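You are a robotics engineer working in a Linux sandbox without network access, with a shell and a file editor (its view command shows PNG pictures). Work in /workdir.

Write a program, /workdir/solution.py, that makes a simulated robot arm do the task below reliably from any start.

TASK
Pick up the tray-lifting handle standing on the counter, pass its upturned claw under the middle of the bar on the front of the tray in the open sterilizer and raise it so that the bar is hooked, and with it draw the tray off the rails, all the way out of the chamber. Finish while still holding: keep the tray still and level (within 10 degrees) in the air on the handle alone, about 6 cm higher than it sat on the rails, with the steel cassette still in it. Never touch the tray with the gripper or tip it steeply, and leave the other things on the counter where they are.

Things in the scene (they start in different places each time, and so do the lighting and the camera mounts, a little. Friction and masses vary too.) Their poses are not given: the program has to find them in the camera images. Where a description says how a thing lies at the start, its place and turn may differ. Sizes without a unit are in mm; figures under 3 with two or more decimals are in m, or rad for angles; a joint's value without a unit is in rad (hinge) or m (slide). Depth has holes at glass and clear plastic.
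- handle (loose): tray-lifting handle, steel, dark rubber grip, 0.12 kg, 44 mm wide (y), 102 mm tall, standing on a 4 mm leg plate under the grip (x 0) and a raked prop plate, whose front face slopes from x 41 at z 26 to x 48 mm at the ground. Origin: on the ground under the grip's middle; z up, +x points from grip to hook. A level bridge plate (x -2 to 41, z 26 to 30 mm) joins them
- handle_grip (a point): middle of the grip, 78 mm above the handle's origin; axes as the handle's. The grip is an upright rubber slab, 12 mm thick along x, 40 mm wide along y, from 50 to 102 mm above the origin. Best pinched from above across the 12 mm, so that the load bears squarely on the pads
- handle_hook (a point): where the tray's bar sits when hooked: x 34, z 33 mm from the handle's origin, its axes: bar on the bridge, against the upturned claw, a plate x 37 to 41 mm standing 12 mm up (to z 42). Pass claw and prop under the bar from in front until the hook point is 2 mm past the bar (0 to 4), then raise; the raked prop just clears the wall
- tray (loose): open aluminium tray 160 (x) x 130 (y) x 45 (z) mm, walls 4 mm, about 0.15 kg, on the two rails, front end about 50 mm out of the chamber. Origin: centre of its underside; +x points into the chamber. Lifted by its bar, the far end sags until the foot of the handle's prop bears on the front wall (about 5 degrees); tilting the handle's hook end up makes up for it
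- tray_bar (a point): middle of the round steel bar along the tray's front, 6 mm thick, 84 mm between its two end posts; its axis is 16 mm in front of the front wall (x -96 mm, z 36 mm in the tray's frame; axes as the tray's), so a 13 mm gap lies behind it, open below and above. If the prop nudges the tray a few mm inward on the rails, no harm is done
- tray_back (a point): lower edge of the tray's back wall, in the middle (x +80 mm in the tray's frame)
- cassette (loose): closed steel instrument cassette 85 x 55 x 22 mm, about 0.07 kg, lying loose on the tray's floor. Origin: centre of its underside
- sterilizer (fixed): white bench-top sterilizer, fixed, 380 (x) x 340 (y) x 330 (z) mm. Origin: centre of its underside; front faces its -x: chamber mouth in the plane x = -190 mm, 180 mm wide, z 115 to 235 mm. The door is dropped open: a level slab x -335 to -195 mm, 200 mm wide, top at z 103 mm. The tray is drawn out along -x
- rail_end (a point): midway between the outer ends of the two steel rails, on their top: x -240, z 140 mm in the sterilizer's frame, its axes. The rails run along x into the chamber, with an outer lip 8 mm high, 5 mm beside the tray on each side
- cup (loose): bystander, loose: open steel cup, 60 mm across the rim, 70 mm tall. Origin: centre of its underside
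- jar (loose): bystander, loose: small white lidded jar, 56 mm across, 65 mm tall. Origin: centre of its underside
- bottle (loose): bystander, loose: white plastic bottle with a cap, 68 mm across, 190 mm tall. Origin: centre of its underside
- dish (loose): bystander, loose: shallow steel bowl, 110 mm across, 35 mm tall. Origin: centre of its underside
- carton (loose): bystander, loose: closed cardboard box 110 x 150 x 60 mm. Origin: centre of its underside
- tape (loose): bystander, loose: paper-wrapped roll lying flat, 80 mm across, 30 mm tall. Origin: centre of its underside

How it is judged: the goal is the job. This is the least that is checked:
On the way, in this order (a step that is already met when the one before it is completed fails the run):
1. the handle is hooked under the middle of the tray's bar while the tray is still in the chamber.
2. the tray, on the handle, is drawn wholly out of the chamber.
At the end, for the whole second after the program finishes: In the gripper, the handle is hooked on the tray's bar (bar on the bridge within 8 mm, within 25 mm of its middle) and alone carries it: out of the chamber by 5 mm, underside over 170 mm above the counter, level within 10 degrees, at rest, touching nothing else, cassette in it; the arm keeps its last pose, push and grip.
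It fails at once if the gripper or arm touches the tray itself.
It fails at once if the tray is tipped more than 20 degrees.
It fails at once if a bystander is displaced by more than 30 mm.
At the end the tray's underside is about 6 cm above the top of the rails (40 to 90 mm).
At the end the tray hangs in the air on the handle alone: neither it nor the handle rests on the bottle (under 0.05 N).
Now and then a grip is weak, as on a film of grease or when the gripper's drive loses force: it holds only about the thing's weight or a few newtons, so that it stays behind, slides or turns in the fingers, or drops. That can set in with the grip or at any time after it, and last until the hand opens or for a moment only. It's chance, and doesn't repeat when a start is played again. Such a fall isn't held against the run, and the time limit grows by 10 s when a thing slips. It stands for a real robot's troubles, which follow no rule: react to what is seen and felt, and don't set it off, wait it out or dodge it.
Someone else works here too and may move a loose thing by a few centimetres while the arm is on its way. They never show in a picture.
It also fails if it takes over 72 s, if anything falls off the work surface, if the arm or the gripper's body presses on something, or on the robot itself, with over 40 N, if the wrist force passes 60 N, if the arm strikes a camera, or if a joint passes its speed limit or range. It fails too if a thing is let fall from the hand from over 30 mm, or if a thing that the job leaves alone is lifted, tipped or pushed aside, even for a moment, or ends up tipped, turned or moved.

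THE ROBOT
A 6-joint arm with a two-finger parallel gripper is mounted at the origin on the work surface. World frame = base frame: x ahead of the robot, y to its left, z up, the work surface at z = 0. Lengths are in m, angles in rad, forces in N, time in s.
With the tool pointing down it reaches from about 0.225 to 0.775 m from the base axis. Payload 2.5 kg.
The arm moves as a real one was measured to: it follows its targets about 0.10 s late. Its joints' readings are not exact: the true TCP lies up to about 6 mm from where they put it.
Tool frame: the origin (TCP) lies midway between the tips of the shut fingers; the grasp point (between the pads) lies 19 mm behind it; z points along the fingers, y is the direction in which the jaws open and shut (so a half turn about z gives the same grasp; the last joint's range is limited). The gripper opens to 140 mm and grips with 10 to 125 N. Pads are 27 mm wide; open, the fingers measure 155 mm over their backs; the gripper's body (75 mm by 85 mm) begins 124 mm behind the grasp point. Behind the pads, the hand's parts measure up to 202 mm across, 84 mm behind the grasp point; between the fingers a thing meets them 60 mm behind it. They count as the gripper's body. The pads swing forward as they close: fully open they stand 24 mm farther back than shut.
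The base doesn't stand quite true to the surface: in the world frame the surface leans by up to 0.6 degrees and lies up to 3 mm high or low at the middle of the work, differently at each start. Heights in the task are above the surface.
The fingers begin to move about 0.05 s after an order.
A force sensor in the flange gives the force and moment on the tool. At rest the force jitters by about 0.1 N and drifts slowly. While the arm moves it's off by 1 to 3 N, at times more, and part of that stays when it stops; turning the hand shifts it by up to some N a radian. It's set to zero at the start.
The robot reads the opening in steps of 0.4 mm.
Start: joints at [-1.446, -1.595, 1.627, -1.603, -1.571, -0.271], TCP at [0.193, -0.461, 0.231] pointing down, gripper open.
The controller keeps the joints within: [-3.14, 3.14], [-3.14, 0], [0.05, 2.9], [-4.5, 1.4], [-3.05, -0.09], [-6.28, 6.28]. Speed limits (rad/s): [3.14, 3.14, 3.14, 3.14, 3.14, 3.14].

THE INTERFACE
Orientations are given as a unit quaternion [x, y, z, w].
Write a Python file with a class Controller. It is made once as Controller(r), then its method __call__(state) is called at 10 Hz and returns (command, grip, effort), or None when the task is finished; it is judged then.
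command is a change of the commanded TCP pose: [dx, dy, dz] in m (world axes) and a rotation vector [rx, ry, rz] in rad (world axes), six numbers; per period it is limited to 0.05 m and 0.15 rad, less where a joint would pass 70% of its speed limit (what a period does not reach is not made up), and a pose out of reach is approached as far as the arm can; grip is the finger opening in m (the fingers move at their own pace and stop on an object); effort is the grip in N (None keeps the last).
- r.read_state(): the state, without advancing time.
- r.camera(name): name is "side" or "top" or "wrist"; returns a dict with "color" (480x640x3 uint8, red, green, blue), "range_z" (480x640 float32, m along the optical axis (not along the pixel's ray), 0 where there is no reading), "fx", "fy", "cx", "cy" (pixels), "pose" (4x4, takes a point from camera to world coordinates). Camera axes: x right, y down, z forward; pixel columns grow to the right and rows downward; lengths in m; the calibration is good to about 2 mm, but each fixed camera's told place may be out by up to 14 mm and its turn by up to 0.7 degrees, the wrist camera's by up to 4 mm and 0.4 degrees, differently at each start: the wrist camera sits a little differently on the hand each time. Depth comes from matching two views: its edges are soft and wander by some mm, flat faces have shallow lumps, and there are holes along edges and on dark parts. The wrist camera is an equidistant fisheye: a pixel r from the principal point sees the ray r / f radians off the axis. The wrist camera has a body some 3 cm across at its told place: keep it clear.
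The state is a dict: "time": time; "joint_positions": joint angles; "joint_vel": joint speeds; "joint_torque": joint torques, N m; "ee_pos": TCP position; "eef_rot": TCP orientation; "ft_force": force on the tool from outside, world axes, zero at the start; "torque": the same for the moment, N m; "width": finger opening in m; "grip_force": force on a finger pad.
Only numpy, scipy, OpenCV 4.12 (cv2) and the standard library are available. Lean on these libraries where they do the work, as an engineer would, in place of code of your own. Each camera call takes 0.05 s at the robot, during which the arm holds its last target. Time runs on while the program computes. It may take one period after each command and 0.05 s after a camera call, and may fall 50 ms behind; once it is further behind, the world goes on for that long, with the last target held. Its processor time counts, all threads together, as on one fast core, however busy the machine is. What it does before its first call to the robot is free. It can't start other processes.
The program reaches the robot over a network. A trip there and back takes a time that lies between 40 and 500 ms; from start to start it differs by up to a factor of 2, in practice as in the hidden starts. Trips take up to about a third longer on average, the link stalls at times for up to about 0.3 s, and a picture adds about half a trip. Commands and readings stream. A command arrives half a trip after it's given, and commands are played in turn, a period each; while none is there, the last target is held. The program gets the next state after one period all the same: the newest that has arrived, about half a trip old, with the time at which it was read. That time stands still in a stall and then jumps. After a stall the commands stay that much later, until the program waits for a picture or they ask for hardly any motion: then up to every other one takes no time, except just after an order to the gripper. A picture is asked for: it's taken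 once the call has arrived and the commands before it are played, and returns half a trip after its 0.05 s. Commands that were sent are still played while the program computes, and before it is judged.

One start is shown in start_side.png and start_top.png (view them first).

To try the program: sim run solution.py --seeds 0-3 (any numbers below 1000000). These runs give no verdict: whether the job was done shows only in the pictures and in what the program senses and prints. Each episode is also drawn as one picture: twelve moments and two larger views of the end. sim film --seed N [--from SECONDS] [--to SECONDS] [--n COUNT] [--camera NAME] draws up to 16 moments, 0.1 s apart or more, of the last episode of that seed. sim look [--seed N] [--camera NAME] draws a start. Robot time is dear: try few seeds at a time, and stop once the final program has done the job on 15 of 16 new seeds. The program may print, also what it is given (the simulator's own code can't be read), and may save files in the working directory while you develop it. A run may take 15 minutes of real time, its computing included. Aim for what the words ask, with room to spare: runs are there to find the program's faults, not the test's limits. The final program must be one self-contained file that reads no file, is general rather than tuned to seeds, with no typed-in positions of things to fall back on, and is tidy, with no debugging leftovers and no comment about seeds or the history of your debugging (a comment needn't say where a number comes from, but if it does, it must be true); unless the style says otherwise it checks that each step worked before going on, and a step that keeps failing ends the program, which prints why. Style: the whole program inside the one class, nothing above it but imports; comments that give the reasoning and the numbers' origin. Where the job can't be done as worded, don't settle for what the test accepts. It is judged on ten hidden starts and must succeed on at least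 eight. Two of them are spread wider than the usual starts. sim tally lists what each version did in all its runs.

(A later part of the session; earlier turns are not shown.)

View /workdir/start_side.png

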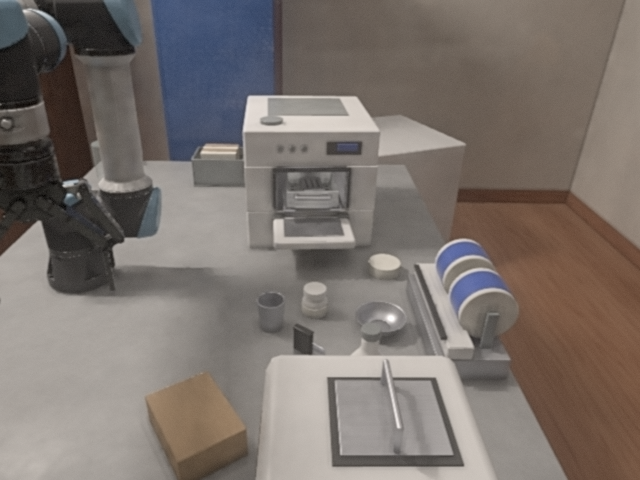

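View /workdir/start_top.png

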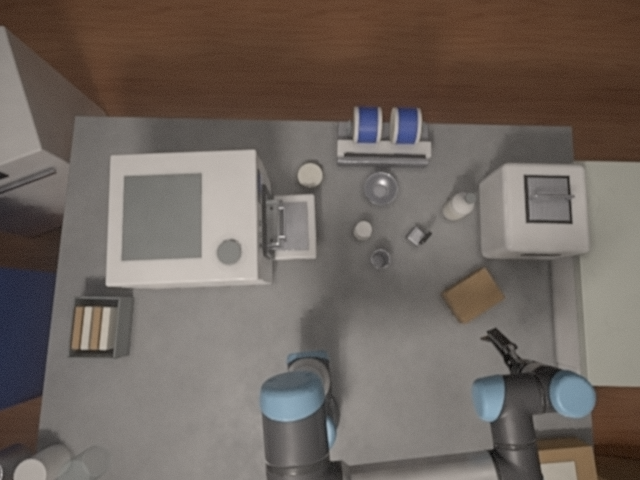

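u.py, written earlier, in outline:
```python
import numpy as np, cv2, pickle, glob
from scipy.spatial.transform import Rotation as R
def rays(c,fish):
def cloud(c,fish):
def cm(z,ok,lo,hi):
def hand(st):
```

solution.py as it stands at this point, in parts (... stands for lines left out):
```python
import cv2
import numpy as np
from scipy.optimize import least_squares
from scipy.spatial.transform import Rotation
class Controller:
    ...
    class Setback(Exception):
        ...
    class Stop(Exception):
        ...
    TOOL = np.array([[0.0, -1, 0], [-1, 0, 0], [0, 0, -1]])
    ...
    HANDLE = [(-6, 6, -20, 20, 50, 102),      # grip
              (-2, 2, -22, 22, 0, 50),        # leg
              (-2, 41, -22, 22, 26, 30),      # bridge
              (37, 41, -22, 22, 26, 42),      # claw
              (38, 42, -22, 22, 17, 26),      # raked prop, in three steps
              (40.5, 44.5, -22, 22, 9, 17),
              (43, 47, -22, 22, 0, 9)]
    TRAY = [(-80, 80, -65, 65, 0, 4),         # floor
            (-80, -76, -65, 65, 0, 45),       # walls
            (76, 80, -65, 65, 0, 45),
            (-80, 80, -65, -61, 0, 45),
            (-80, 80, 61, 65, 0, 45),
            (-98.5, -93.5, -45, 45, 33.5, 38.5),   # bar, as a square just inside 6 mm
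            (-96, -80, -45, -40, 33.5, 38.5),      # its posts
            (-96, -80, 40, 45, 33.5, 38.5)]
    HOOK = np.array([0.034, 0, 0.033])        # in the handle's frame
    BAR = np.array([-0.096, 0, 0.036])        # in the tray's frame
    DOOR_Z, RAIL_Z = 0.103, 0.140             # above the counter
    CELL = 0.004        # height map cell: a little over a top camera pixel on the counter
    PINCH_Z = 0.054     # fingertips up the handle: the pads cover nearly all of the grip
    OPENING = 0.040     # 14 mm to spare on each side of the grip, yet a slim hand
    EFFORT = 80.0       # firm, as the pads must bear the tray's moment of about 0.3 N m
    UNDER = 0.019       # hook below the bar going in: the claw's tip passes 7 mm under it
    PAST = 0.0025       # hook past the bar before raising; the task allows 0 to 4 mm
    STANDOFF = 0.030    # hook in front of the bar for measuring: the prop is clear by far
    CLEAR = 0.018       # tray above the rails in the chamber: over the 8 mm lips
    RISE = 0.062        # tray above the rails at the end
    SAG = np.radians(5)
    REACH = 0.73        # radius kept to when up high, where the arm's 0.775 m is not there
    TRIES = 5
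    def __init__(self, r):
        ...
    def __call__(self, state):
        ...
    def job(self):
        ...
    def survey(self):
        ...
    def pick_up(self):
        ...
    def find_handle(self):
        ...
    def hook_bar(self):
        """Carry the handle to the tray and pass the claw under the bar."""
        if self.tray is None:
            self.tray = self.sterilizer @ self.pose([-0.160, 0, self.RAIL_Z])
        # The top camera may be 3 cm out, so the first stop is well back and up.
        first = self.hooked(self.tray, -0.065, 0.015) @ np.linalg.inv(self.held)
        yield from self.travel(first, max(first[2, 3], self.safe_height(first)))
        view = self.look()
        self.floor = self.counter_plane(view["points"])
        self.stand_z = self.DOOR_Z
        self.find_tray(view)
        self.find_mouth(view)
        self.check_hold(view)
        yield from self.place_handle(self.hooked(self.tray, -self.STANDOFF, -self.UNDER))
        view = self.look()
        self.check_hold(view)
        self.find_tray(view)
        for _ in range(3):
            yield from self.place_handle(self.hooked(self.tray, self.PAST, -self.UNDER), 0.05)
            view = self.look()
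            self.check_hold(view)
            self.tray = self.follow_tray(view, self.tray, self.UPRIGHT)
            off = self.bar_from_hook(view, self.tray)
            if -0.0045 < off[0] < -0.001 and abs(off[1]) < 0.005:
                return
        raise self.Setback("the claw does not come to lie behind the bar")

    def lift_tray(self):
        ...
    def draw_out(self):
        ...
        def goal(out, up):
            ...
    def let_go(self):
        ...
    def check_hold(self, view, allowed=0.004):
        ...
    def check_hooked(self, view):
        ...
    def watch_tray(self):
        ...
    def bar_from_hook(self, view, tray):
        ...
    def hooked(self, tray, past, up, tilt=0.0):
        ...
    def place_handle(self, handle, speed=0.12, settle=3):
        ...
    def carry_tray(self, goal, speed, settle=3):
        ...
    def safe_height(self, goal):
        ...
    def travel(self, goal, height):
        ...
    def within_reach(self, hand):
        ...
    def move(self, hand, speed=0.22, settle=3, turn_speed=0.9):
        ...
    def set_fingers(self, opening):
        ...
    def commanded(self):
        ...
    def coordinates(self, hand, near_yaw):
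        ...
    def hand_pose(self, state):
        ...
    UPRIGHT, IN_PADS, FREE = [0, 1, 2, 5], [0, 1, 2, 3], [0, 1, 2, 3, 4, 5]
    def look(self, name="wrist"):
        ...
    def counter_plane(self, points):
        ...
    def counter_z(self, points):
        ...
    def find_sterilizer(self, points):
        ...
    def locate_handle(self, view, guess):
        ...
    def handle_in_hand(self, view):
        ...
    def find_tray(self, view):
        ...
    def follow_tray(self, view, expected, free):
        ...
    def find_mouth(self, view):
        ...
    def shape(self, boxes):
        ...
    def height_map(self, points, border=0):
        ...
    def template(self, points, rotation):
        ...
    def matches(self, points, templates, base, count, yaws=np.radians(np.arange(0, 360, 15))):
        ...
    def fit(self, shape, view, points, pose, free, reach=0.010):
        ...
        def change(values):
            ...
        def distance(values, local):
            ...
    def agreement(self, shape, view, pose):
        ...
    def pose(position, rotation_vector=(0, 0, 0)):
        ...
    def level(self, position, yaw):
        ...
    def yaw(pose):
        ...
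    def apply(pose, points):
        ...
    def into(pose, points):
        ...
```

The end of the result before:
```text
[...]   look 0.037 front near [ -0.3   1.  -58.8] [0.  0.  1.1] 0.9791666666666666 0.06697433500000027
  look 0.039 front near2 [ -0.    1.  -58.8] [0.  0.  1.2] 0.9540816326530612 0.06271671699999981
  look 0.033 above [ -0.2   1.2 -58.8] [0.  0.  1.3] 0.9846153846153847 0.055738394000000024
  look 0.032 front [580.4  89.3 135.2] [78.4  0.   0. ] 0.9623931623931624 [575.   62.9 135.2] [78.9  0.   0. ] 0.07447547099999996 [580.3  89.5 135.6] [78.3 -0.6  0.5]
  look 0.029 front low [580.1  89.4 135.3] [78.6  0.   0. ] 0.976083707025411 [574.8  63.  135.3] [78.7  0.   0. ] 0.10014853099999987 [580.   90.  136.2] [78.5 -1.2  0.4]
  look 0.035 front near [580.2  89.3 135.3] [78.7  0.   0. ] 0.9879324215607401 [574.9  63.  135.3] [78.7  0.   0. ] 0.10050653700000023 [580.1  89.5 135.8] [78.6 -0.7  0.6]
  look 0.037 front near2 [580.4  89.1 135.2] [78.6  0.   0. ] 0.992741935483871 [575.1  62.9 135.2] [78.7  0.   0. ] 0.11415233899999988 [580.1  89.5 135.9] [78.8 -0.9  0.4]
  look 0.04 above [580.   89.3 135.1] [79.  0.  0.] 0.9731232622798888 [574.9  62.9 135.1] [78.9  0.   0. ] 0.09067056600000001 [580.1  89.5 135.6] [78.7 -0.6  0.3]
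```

```bash
cd /workdir; cat > wrap.py <<'E'

import pickle, os, time
np.set_printoptions(precision=2,suppress=True,linewidth=200)
Base=Controller
def show(T): return 'None' if T is None else f"{np.round(T[:3,3]*1e3,1)} {np.round(np.degrees(Rotation.from_matrix(T[:3,:3]).as_euler('ZYX')),1)}"
class Controller(Base):
    def __init__(s,r):
        super().__init__(r);s.dir=f'/workdir/d/r{int(time.time())%100000}_{os.getpid()}';os.makedirs(s.dir);s.n=0;print(s.dir);s.f=open(s.dir+'/log','wb')
    def __call__(s,st):
        pickle.dump(st,s.f);s.f.flush();return super().__call__(st)
    def look(s,name='wrist'):
        import sys
        v=super().look(name);st=s.state
        pickle.dump((name,{k:x for k,x in v.items() if k!='points'},st,{k:getattr(s,k,None) for k in('held','tray','floor','mount','sterilizer','stand_z','mouth','target')}),open(f'{s.dir}/{s.n:02d}.pkl','wb'))
        print(f"#{s.n} {st['time']:.1f} {sys._getframe(1).f_code.co_name} w{st['width']*1e3:.1f} g{st['grip_force']:.0f} F{st['ft_force']} M{st['torque']}");s.n+=1
        return v
    def locate_handle(s,v,*a,**k):
        h=super().locate_handle(v,*a,**k);print('     handle',show(h),None if h is None else round(s.agreement(s.handle_shape,v,h),2));return h
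    def handle_in_hand(s,v):
        h=super().handle_in_hand(v);print('     held',show(h),None if h is None else round(s.agreement(s.handle_shape,v,v['hand']@h),2));return h
    def bar_from_hook(s,v,t):
        o=super().bar_from_hook(v,t);print('     tray',show(t),round(s.agreement(s.tray_shape,v,t),2),'bar',o*1e3);return o
E
sed -i 's/            self.tray = self.sterilizer @ self.pose(\[-0.160, 0, self.RAIL_Z\])/&\n            self.tray[2, 3] = self.counter_z(self.tray[:3, 3]) + self.RAIL_Z/' solution.py
cat solution.py wrap.py > dev.py; time sim run dev.py --seeds 0-3
```

```text
seed 0: ran (24.37 s, 0.92 s of it while the program computed)
  peaks (forces smoothed over 0.04 s; joint_speed as a share of its limit): {'wrist_N': 4.09, 'joint_speed': 0.54}
  printed:
    /workdir/d/r17650_3885
    #0 0.2 survey w139.9 g0 F[ 0.18  0.05 -0.12] M[ 0.    0.02 -0.  ]
    #1 4.2 find_handle w40.1 g0 F[  3.48 -14.82   0.09] M[-0.52 -0.1   0.1 ]
         handle [714.3  32.2   2. ] [-117.1    0.     0. ] 0.91
    #2 5.4 pick_up w40.1 g0 F[  2.35 -15.78   0.61] M[-0.56 -0.05  0.12]
         handle [713.5  31.6   1.3] [-117.1    0.     0. ] 0.88
    #3 6.9 pick_up w40.1 g0 F[  2.36 -15.54   0.4 ] M[-0.54 -0.06  0.12]
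    #4 8.0 pick_up w9.8 g78 F[  2.9  -15.5   -1.66] M[-0.52 -0.07  0.12]
         held [ -0.1  -0.4 -54.3] [-0.   0.  -0.6] 0.93
    #5 14.6 hook_bar w9.8 g78 F[-8.68 -3.64 -0.85] M[-0.14  0.3   0.07]
         held [  0.3  -0.3 -54.2] [-0.   0.  -0.5] 0.87
    #6 15.8 hook_bar w9.8 g78 F[-8.55 -3.79 -1.13] M[-0.13  0.29  0.08]
         held [ -0.1  -0.2 -54.3] [ 0.   0.  -0.4] 0.93
    #7 17.1 hook_bar w9.8 g78 F[-8.57 -3.97 -1.14] M[-0.15  0.3   0.06]
         held [  1.3  -0.4 -54.1] [ 0.   0.  -0.5] 0.75
         tray [539.3 214.1 143. ] [88.  0.  0.] 0.99 bar [-3.62 -0.44 18.53]
    #8 18.9 lift_tray w9.8 g78 F[-8.48 -3.17 -3.39] M[-0.73  0.34  0.09]
         held [  2.5  -0.6 -54.2] [-0.   0.  -0.6] 0.71
         tray [538.7 211.3 160.6] [88.  -0.4  0.7] 1.0 bar [-4.15  0.03 -0.27]
    #9 21.4 watch_tray w9.8 g78 F[-8.82 -2.92 -3.27] M[-0.69  0.38  0.1 ]
         held [  2.6  -0.2 -54. ] [ 0.   0.  -0.5] 0.7
         tray [534.7  75.5 161.9] [88.8  0.3 -0.1] 0.99 bar [-4.4  -0.1  -0.16]
    #10 23.0 watch_tray w9.8 g78 F[-8.88 -2.83 -3.9 ] M[-0.72  0.35  0.11]
         held [  2.6   0.2 -54.1] [-0.  0. -0.] 0.69
         tray [534.1  40.7 206.2] [88.9 -0.1 -0.1] 0.98 bar [-4.7  -0.46 -0.22]
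    Done: tray 65 mm out of the chamber, 62 mm above the rails, tilted 0.2 degrees
seed 1: ran (22.72 s, 0.94 s of it while the program computed)
  peaks (forces smoothed over 0.04 s; joint_speed as a share of its limit): {'wrist_N': 5.56, 'joint_speed': 0.44}
  printed:
    /workdir/d/r17650_3890
    #0 0.3 survey w139.9 g0 F[-0.03  0.01  0.05] M[ 0.01 -0.    0.  ]
    #1 3.9 find_handle w40.1 g0 F[-3.17 10.57 -0.4 ] M[0.04 0.03 0.14]
         handle [525.9 -22.6  -2.9] [161.9   0.    0. ] 0.94
    #2 5.2 pick_up w40.1 g0 F[-3.1  10.56  0.39] M[0.06 0.04 0.15]
         handle [524.5 -22.2  -2.8] [162.   0.   0.] 0.94
    #3 6.8 pick_up w40.1 g0 F[-2.65 10.61  0.31] M[0.06 0.04 0.14]
    #4 7.9 pick_up w10.2 g78 F[-2.63 10.36 -1.6 ] M[0.03 0.04 0.14]
         held [  3.6   0.6 -54.2] [-0.   0.   0.5] 0.98
    #5 11.8 hook_bar w10.2 g78 F[ 1.93  6.66 -0.91] M[0.02 0.05 0.12]
         held [  3.9   0.6 -54.2] [-0.   0.   0.5] 0.96
    #6 12.9 hook_bar w9.8 g78 F[ 1.6   6.76 -0.34] M[0.02 0.03 0.12]
         held [  3.6   1.9 -57.8] [-0.   0.   1.3] 0.94
    #7 14.3 hook_bar w9.8 g78 F[ 1.95  6.55 -1.02] M[0.01 0.07 0.11]
         held [  5.8   1.4 -57.7] [0.  0.  1.1] 0.69
         tray [530.1 211.9 137. ] [96.8  0.   0. ] 0.99 bar [-4.64 -0.62 18.64]
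    #8 15.1 hook_bar w9.8 g78 F[ 1.68  7.07 -1.03] M[0.01 0.06 0.12]
         held [  5.8   1.7 -57.9] [-0.   0.   1.2] 0.7
         tray [530.2 211.6 137.1] [96.8  0.   0. ] 1.0 bar [-2.79 -0.24 19.33]
    #9 16.9 lift_tray w9.8 g78 F[ 1.82  6.64 -3.84] M[-0.61  0.07  0.12]
         held [  6.4   1.6 -57.8] [0.  0.  1.2] 0.69
         tray [528.9 207.8 154.6] [97.3 -0.3  1. ] 1.0 bar [-4.4  -0.01 -0.32]
    #10 19.6 watch_tray w9.8 g78 F[ 2.11  6.59 -3.59] M[-0.59  0.11  0.13]
         held [  7.4   1.6 -57.8] [0.  0.  1.1] 0.68
         tray [545.4  72.9 155.4] [96.2  0.3 -0.1] 0.99 bar [-5.18  0.37 -0.08]
    #11 21.3 watch_tray w9.8 g78 F[ 1.91  6.43 -3.82] M[-0.61  0.1   0.11]
         held [  7.5   1.9 -57.9] [0.  0.  1.4] 0.67
         tray [549.4  38.2 199.6] [96.5  0.2  0. ] 0.99 bar [-5.03  0.29  0.2 ]
    Done: tray 65 mm out of the chamber, 62 mm above the rails, tilted 0.2 degrees
seed 2: ran (15.28 s, 0.44 s of it while the program computed)
  peaks (forces smoothed over 0.04 s; joint_speed as a share of its limit): {'wrist_N': 3.27, 'joint_speed': 0.24}; upsets: ['handle was moved 19 mm at 3.2 s']
  printed:
    /workdir/d/r17650_3889
    #0 0.3 survey w139.9 g0 F[-0.11  0.    0.02] M[ 0.    0.01 -0.01]
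    #1 2.5 find_handle w40.1 g0 F[-0.5   0.1   0.15] M[-0.01  0.02 -0.  ]
         handle [ 455.3 -293.8   -7.6] [21.7  0.   0. ] 0.88
    #2 3.9 pick_up w40.1 g0 F[ 0.13 -0.16  0.76] M[ 0.01  0.02 -0.  ]
         handle [ 472.7 -302.5   -7.8] [19.5  0.   0. ] 0.99
    #3 4.5 pick_up w40.1 g0 F[0.03 0.19 0.24] M[0.   0.02 0.01]
         handle [ 472.8 -302.4   -7.7] [19.7  0.   0. ] 0.96
    #4 6.0 pick_up w40.1 g0 F[-0.17 -0.37  0.7 ] M[-0.01  0.02 -0.01]
    #5 7.1 pick_up w10.2 g78 F[ 0.23 -0.4  -1.53] M[ 0.02  0.02 -0.01]
         held [  0.1   0.7 -53.9] [-0.   0.   1.1] 0.95
    #6 11.1 hook_bar w0.0 g0 F[0.01 1.48 0.3 ] M[-0.02  0.05 -0.01]
         held None None
    11.1 s: the handle has left the fingers; taking the handle afresh
    #7 14.0 find_handle w40.1 g0 F[ 0.56  0.43 -0.21] M[-0.01  0.   -0.  ]
         handle None None
    Stopped: the handle is nowhere to be seen standing
seed 3: ran (21.88 s, 0.92 s of it while the program computed)
  peaks (forces smoothed over 0.04 s; joint_speed as a share of its limit): {'wrist_N': 4.04, 'joint_speed': 0.33}; upsets: ['handle was moved 25 mm at 1.5 s']
  printed:
    /workdir/d/r17650_3895
    #0 0.2 survey w139.9 g0 F[-0.22  0.08  0.07] M[ 0. -0. -0.]
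    #1 2.5 find_handle w40.1 g0 F[-0.07 -1.01 -0.43] M[-0.02  0.02  0.01]
         handle [ 387.7 -143.8   -5.6] [-14.2   0.    0. ] 0.91
    #2 3.8 pick_up w40.1 g0 F[ 0.29 -1.08 -0.03] M[-0.    0.01  0.01]
         handle [ 388.8 -144.7   -6.2] [-14.   0.   0.] 0.97
    #3 5.3 pick_up w40.1 g0 F[ 0.49 -1.09 -0.16] M[-0.01  0.    0.01]
    #4 6.3 pick_up w9.8 g78 F[ 0.51 -0.64 -1.92] M[0.01 0.01 0.01]
         held [  0.5   0.9 -54. ] [0.  0.  1.1] 0.98
    #5 11.2 hook_bar w9.8 g78 F[-1.88  0.36 -0.91] M[-0.01  0.09 -0.01]
         held [  1.    0.8 -54.1] [-0.  0.  1.] 0.92
    #6 12.3 hook_bar w9.8 g78 F[-1.63 -0.24 -1.54] M[-0.01  0.08 -0.01]
         held [  0.5   0.9 -54.1] [-0.   0.   1.1] 0.98
    #7 13.7 hook_bar w9.8 g78 F[-1.71  0.02 -1.75] M[-0.01  0.1  -0.  ]
         held [  2.4   1.  -54. ] [0.  0.  1.1] 0.72
         tray [599.1 149.4 136.7] [87.5  0.   0. ] 0.99 bar [-5.03 -1.73 18.79]
    #8 14.4 hook_bar w9.8 g78 F[-2.07  0.34 -1.74] M[-0.01  0.1   0.  ]
         held [  3.    0.8 -54. ] [0.  0.  1.1] 0.65
         tray [599.1 150.  136.7] [86.8  0.   0. ] 0.99 bar [-2.46  1.1  19.01]
    #9 16.2 lift_tray w9.8 g78 F[-1.7   0.23 -4.33] M[-0.62  0.15  0.  ]
         held [  3.6   1.4 -53.8] [0.  0.  1.7] 0.69
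         tray [598.7 146.7 153.8] [86.9 -0.2 -0. ] 1.0 bar [-4.03 -0.34 -0.76]
    #10 18.8 watch_tray w9.8 g78 F[-1.55  0.58 -4.17] M[-0.6   0.14 -0.  ]
         held [  3.5   1.2 -53.9] [-0.   0.   1.4] 0.68
         tray [591.9  13.2 155.4] [87.8  0.3  0. ] 0.99 bar [-3.76 -0.17 -0.34]
    #11 20.5 watch_tray w9.8 g78 F[-1.74  0.48 -4.51] M[-0.61  0.15  0.01]
         held [  3.8   1.  -53.9] [0.  0.  1.1] 0.66
         tray [590.7 -21.6 199.6] [87.5 -0.1 -0. ] 0.99 bar [-4.05  0.4  -0.38]
    Done: tray 65 mm out of the chamber, 62 mm above the rails, tilted 0.1 degrees
seed 0 drawn, picture: /workdir/pics/film_8_0.png
seed 1 drawn, picture: /workdir/pics/film_8_1.png
seed 2 drawn, picture: /workdir/pics/film_8_2.png
seed 3 drawn, picture: /workdir/pics/film_8_3.png
4 run

real	0m55.969s
user	0m0.042s
sys	0m0.012s
```

View /workdir/pics/film_8_0.png

View /workdir/pics/film_8_2.png

```bash
cd /workdir; cat >> u.py <<'E'
def log(d):
    f=open(d+'/log','rb');L=[]
    while True:
        try:L.append(pickle.load(f))
        except EOFError:return L
E
python3 -c "
from u import *
for d,a,b in(('d/r17650_3889',6.5,11),('d/r17650_3890',11.5,13.2)):
  for s in log(d):
    if a<s['time']<b: print(round(s['time'],2),s['ee_pos'],round(s['width']*1e3,1),round(s['grip_force'],1),s['ft_force'].round(1))
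"; sim film --seed 2 --from 7 --to 10 --n 16 --camera wrist
```

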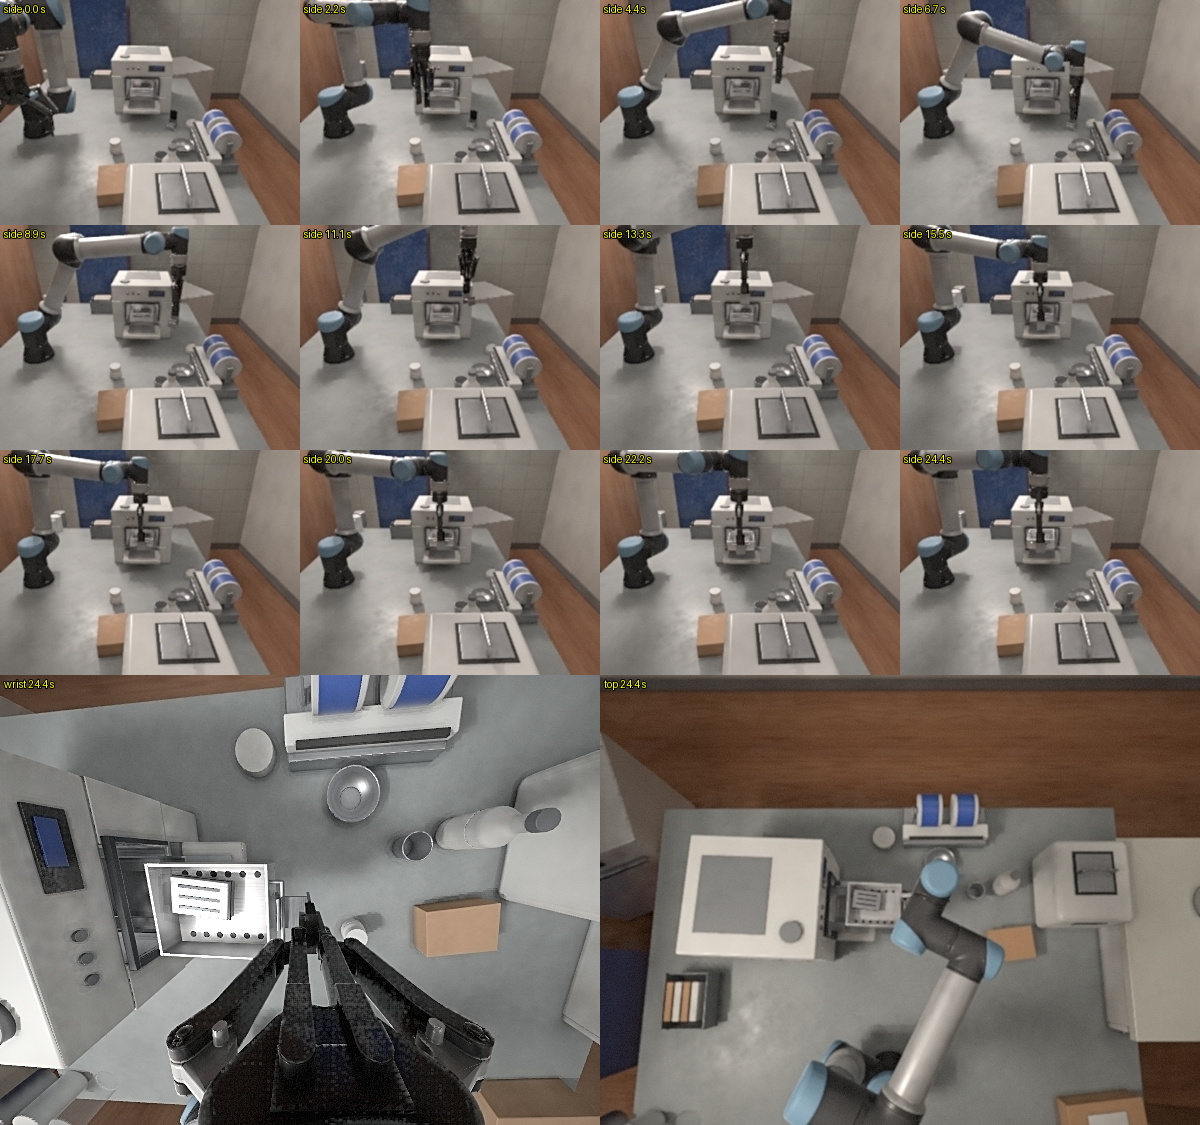

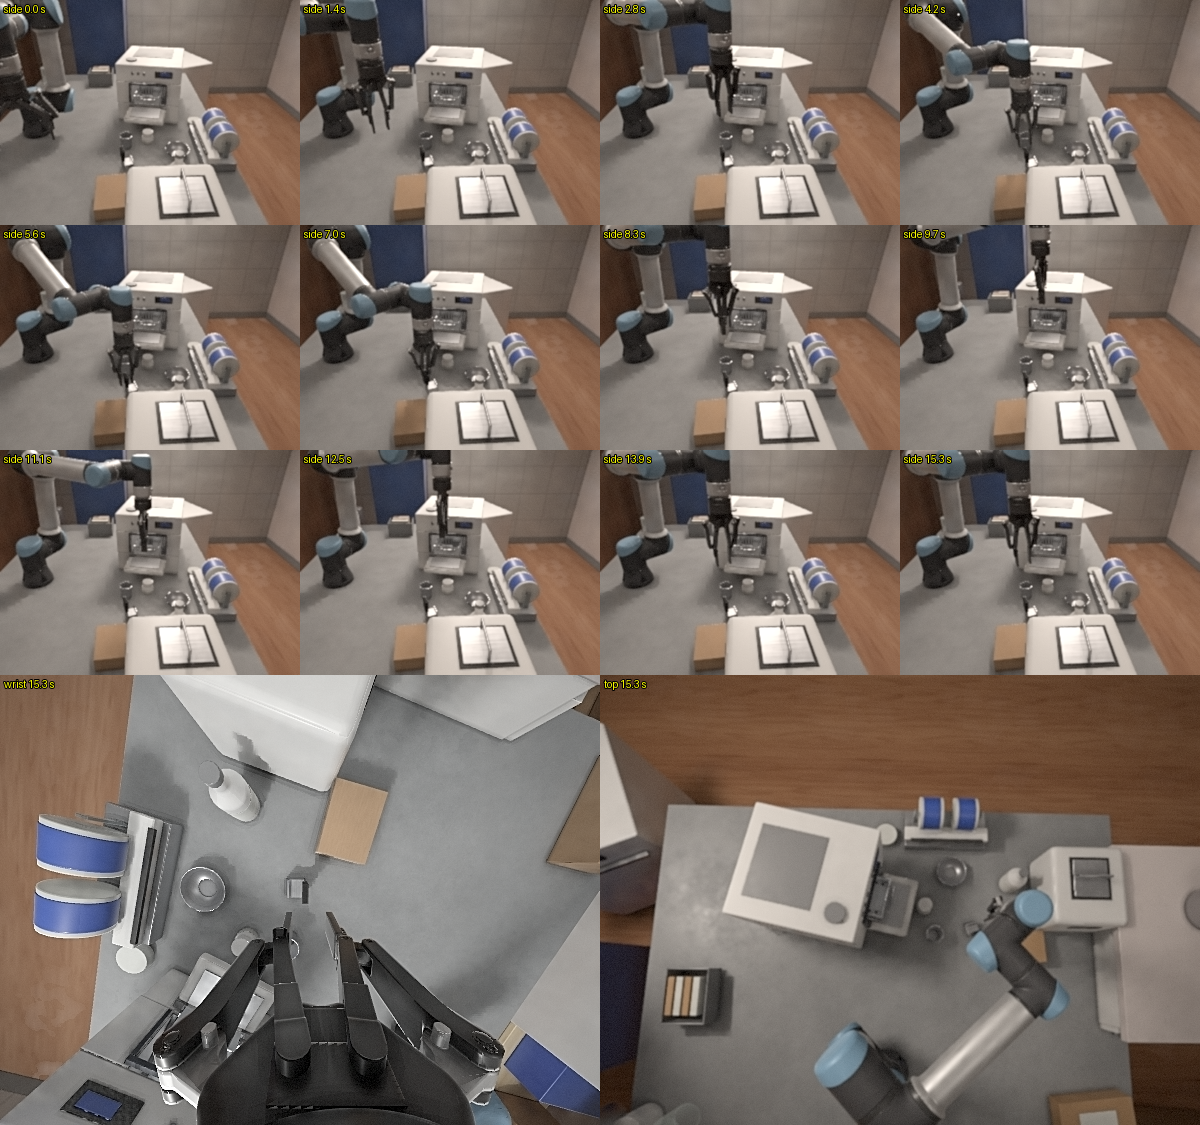

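```text
6.52 [ 0.4726 -0.3022  0.0481] 10.2 77.7 [-0.2 -0.8 -1.7]
6.62 [ 0.4726 -0.3022  0.0534] 10.2 77.7 [-0.4 -0.8 -2.1]
6.72 [ 0.4728 -0.3024  0.0592] 10.2 77.7 [ 0.3  0.4 -1.5]
6.83 [ 0.4728 -0.3024  0.0611] 10.2 77.7 [ 0.2 -0.3 -1.2]
6.92 [ 0.4727 -0.3024  0.0612] 10.2 77.7 [ 0.3 -0.2 -1.4]
7.23 [ 0.4727 -0.3023  0.0612] 11.7 19.2 [ 0.1 -0.5 -1.7]
7.33 [ 0.4726 -0.3022  0.0632] 11.7 10.1 [-0.1  0.  -2.6]
7.43 [ 0.4726 -0.3022  0.07  ] 11.7 6.4 [ 0.  -0.7 -1.6]
7.53 [ 0.4726 -0.3022  0.083 ] 11.3 9.5 [ 0.4 -0.6 -1.9]
7.62 [ 0.4727 -0.3023  0.0998] 3.4 0.0 [ 0.1 -0.6 -0.8]
7.72 [ 0.4728 -0.3025  0.1228] 0.0 0.0 [-0.4 -1.  -2.2]
7.83 [ 0.4729 -0.3026  0.1516] 0.0 0.0 [-0.6 -2.1 -0.9]
7.93 [ 0.473  -0.3027  0.1804] 0.0 0.0 [-0.9 -0.7 -0.5]
8.03 [ 0.4731 -0.3027  0.21  ] 0.0 0.0 [-0.5  0.3  0. ]
8.13 [ 0.4731 -0.3027  0.2388] 0.0 0.0 [-0.  -0.1  0.3]
8.22 [ 0.4731 -0.3027  0.2633] 0.0 0.0 [-0.5 -0.9  0.1]
8.33 [ 0.473  -0.3027  0.2884] 0.0 0.0 [ 0.  -0.2  0.6]
8.43 [ 0.473  -0.3026  0.3067] 0.0 0.0 [ 0.4 -0.8 -0. ]
8.53 [ 0.4729 -0.3026  0.3193] 0.0 0.0 [0.5 0.1 0.6]
8.63 [ 0.4729 -0.3025  0.3257] 0.0 0.0 [-0.  -1.1  0.1]
8.73 [ 0.4735 -0.3007  0.3274] 0.0 0.0 [ 0.2 -1.5 -1.1]
8.82 [ 0.4757 -0.2953  0.3275] 0.0 0.0 [-0.6 -1.6 -0. ]
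8.93 [ 0.4807 -0.2832  0.3275] 0.0 0.0 [-0.8 -0.8 -0.4]
9.03 [ 0.4868 -0.2686  0.3275] 0.0 0.0 [-1.  -1.7 -0.4]
9.12 [ 0.495  -0.2489  0.3275] 0.0 0.0 [ 0.4 -1.8 -0.4]
9.23 [ 0.505  -0.2246  0.3276] 0.0 0.0 [ 1.3  2.2 -0.8]
9.33 [ 0.5142 -0.2022  0.3276] 0.0 0.0 [1. 0. 0.]
9.43 [ 0.524  -0.1784  0.3276] 0.0 0.0 [1.8 2.  0.9]
9.53 [ 0.5325 -0.1575  0.3276] 0.0 0.0 [-0.2 -0.  -1.2]
9.62 [ 0.5402 -0.1388  0.3276] 0.0 0.0 [-0.3  0.6 -0.6]
9.73 [ 0.5481 -0.1194  0.3276] 0.0 0.0 [ 0.9  1.5 -0.6]
9.83 [ 0.5512 -0.1115  0.3276] 0.0 0.0 [ 0.1  0.7 -0.3]
9.93 [ 0.5538 -0.1053  0.3276] 0.0 0.0 [-0.5  1.3  0.1]
10.03 [ 0.5557 -0.1007  0.3272] 0.0 0.0 [-0.3  2.4  1.5]
10.13 [ 0.5563 -0.0998  0.3222] 0.0 0.0 [0.  1.1 2.2]
10.23 [ 0.5565 -0.0998  0.3083] 0.0 0.0 [-0.8  1.   2.1]
10.33 [ 0.5565 -0.0999  0.2865] 0.0 0.0 [0.3 1.4 0.7]
10.43 [ 0.5564 -0.0998  0.261 ] 0.0 0.0 [-0.6  1.6  0.7]
10.53 [ 0.5562 -0.0997  0.237 ] 0.0 0.0 [ 0.1  2.3 -1.4]
10.62 [ 0.556  -0.0996  0.2203] 0.0 0.0 [ 0.3  1.9 -1.8]
10.73 [ 0.5559 -0.0996  0.2106] 0.0 0.0 [-0.1  1.8 -0.9]
10.83 [ 0.556  -0.0996  0.2089] 0.0 0.0 [-0.2  1.4  0.3]
11.55 [0.5489 0.0269 0.2104] 10.2 77.7 [ 2.1  6.7 -1.2]
11.65 [0.5491 0.0268 0.2097] 10.2 77.7 [ 2.1  6.7 -0.9]
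12.03 [0.5492 0.0268 0.2096] 10.2 77.7 [ 2.   6.6 -0.9]
12.12 [0.5492 0.0276 0.2085] 10.2 77.7 [ 2.4  6.4 -0.8]
12.22 [0.5491 0.0304 0.2041] 10.2 77.7 [1.7 6.7 0.9]
12.32 [0.5486 0.036  0.1957] 10.2 77.8 [ 2.7  5.8 -0.8]
12.41 [0.5481 0.0411 0.1879] 11.7 11.6 [1.7 6.3 0. ]
12.53 [0.5475 0.0468 0.1792] 9.8 77.8 [ 1.7  6.9 -0.8]
12.62 [0.5474 0.0489 0.1762] 9.8 77.8 [ 2.   7.  -1.1]
12.72 [0.5474 0.0492 0.1757] 9.8 77.8 [ 1.8  6.7 -0.6]
13.1 [0.5475 0.0492 0.1757] 9.8 77.8 [ 1.9  6.6 -0.5]
picture: /workdir/pics/part_0_2.png
```

```bash
cd /workdir; python3 -c "
from u import *
pics,lg=pickle.load(open('d/p1_1635.pkl','rb'))
D={p[0]:p for p in pics}
rows=[]
for t in ['high','up']:
    c=D[t][2];P,ok=cloud(c,True);Rh,p=hand(D[t][3]);g=cv2.morphologyEx(c['range_z'],cv2.MORPH_GRADIENT,np.ones((3,3)))
    Q=(P[ok&(g<.012)]-p)@Rh;Q=Q[(Q[:,2]>-.07)&(abs(Q[:,1])<.08)]
    rows.append(scat(Q,0,2,(-110,110),(-70,180),1,(-50,30),4))
cv2.imwrite('m.png',np.hstack(rows))
for s in log('d/r17650_3885'):
    if s['time']>17: print(round(s['time'],1),s['ee_pos'].round(3),s['torque'].round(2),s['ft_force'].round(1))
"
```

View /workdir/m.png

```text
17.3 [0.535 0.086 0.182] [-0.13  0.31  0.06] [-8.5 -3.8 -1.7]
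17.4 [0.535 0.086 0.183] [-0.14  0.32  0.06] [-8.6 -4.  -2.3]
17.5 [0.535 0.086 0.187] [-0.16  0.3   0.07] [-8.5 -3.2 -2.1]
17.6 [0.535 0.086 0.191] [-0.12  0.33  0.06] [-9.  -2.9 -2.1]
17.7 [0.535 0.085 0.195] [-0.12  0.31  0.06] [-9.1 -3.  -1.6]
17.8 [0.535 0.085 0.196] [-0.11  0.31  0.08] [-8.8 -2.6 -1.8]
17.9 [0.535 0.085 0.198] [-0.11  0.29  0.06] [-8.5 -2.7 -2.2]
18.0 [0.535 0.084 0.2  ] [-0.11  0.33  0.07] [-9.  -2.4 -2.3]
18.1 [0.535 0.084 0.204] [-0.12  0.33  0.1 ] [-8.6 -2.2 -2.4]
18.2 [0.535 0.083 0.207] [-0.8   0.29  0.05] [-8.6 -3.7 -4.9]
18.3 [0.535 0.082 0.21 ] [-0.69  0.33  0.09] [-8.6 -3.5 -3.7]
18.4 [0.535 0.081 0.213] [-0.72  0.35  0.1 ] [-8.6 -3.2 -2.9]
18.4 [0.535 0.081 0.213] [-0.72  0.35  0.1 ] [-8.6 -3.2 -2.9]
18.6 [0.535 0.081 0.215] [-0.72  0.32  0.08] [-8.6 -3.2 -3.1]
18.7 [0.535 0.081 0.215] [-0.72  0.33  0.11] [-8.5 -3.1 -3.5]
19.1 [0.535 0.081 0.215] [-0.76  0.31  0.09] [-8.5 -3.4 -3.6]
19.2 [0.535 0.081 0.215] [-0.73  0.35  0.09] [-8.8 -3.  -3.6]
19.3 [0.535 0.081 0.216] [-0.68  0.38  0.1 ] [-9.3 -3.1 -3.9]
19.4 [0.535 0.081 0.217] [-0.67  0.38  0.11] [-9.1 -3.4 -4.2]
19.5 [0.535 0.079 0.217] [-0.64  0.37  0.1 ] [-8.7 -2.6 -3.6]
19.6 [0.534 0.075 0.217] [-0.62  0.35  0.09] [-8.4 -2.  -3.8]
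19.7 [0.534 0.069 0.217] [-0.62  0.36  0.07] [-8.9 -2.8 -3.3]
19.8 [0.534 0.061 0.217] [-0.65  0.36  0.09] [-8.7 -2.8 -3.8]
19.9 [0.534 0.051 0.217] [-0.64  0.37  0.11] [-8.8 -3.2 -3.1]
20.0 [0.534 0.042 0.217] [-0.64  0.37  0.09] [-8.8 -2.5 -3.9]
20.1 [0.534 0.031 0.217] [-0.68  0.38  0.1 ] [-8.1 -3.8 -3.4]
20.2 [0.533 0.019 0.217] [-0.71  0.4   0.11] [-9.3 -3.  -3.1]
20.3 [0.533 0.007 0.217] [-0.72  0.37  0.09] [-8.6 -2.5 -3.6]
20.4 [ 0.533 -0.004  0.217] [-0.73  0.36  0.09] [-8.8 -2.6 -3.5]
20.5 [ 0.533 -0.015  0.217] [-0.72  0.37  0.09] [-9.1 -3.3 -3.6]
20.6 [ 0.532 -0.025  0.217] [-0.73  0.37  0.09] [-8.2 -3.1 -3.8]
20.7 [ 0.532 -0.034  0.217] [-0.74  0.36  0.08] [-8.5 -3.1 -4.1]
20.8 [ 0.532 -0.042  0.217] [-0.77  0.37  0.09] [-9.5 -3.6 -3.3]
20.9 [ 0.532 -0.047  0.217] [-0.77  0.39  0.11] [-8.9 -3.5 -4. ]
21.0 [ 0.532 -0.051  0.217] [-0.77  0.36  0.09] [-9.1 -3.1 -3.4]
21.1 [ 0.532 -0.053  0.217] [-0.75  0.38  0.1 ] [-8.5 -3.3 -3. ]
21.2 [ 0.532 -0.054  0.217] [-0.7   0.37  0.09] [-8.9 -3.  -3.2]
21.3 [ 0.532 -0.054  0.217] [-0.69  0.37  0.1 ] [-8.9 -2.9 -3.4]
21.6 [ 0.532 -0.054  0.217] [-0.65  0.36  0.08] [-8.8 -2.5 -3.4]
21.7 [ 0.532 -0.055  0.218] [-0.64  0.36  0.09] [-8.8 -2.5 -4. ]
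21.8 [ 0.532 -0.057  0.221] [-0.63  0.34  0.09] [-8.  -2.3 -4. ]
21.9 [ 0.532 -0.061  0.225] [-0.73  0.36  0.1 ] [-8.7 -3.3 -2.8]
22.0 [ 0.532 -0.066  0.232] [-0.68  0.36  0.1 ] [-8.6 -2.7 -4.1]
22.1 [ 0.532 -0.072  0.239] [-0.71  0.36  0.09] [-8.3 -3.4 -3.8]
22.1 [ 0.532 -0.074  0.241] [-0.73  0.35  0.09] [-8.8 -2.9 -4. ]
22.1 [ 0.532 -0.074  0.241] [-0.73  0.35  0.09] [-8.8 -2.9 -4. ]
22.4 [ 0.532 -0.085  0.255] [-0.71  0.36  0.08] [-8.8 -2.9 -3.6]
22.5 [ 0.531 -0.086  0.257] [-0.71  0.37  0.09] [-8.8 -2.3 -3.5]
22.6 [ 0.531 -0.088  0.26 ] [-0.74  0.36  0.1 ] [-9.2 -3.4 -3.3]
22.7 [ 0.531 -0.089  0.26 ] [-0.73  0.36  0.09] [-8.8 -3.4 -4. ]
22.8 [ 0.531 -0.089  0.26 ] [-0.72  0.35  0.1 ] [-8.5 -2.8 -4.1]
```

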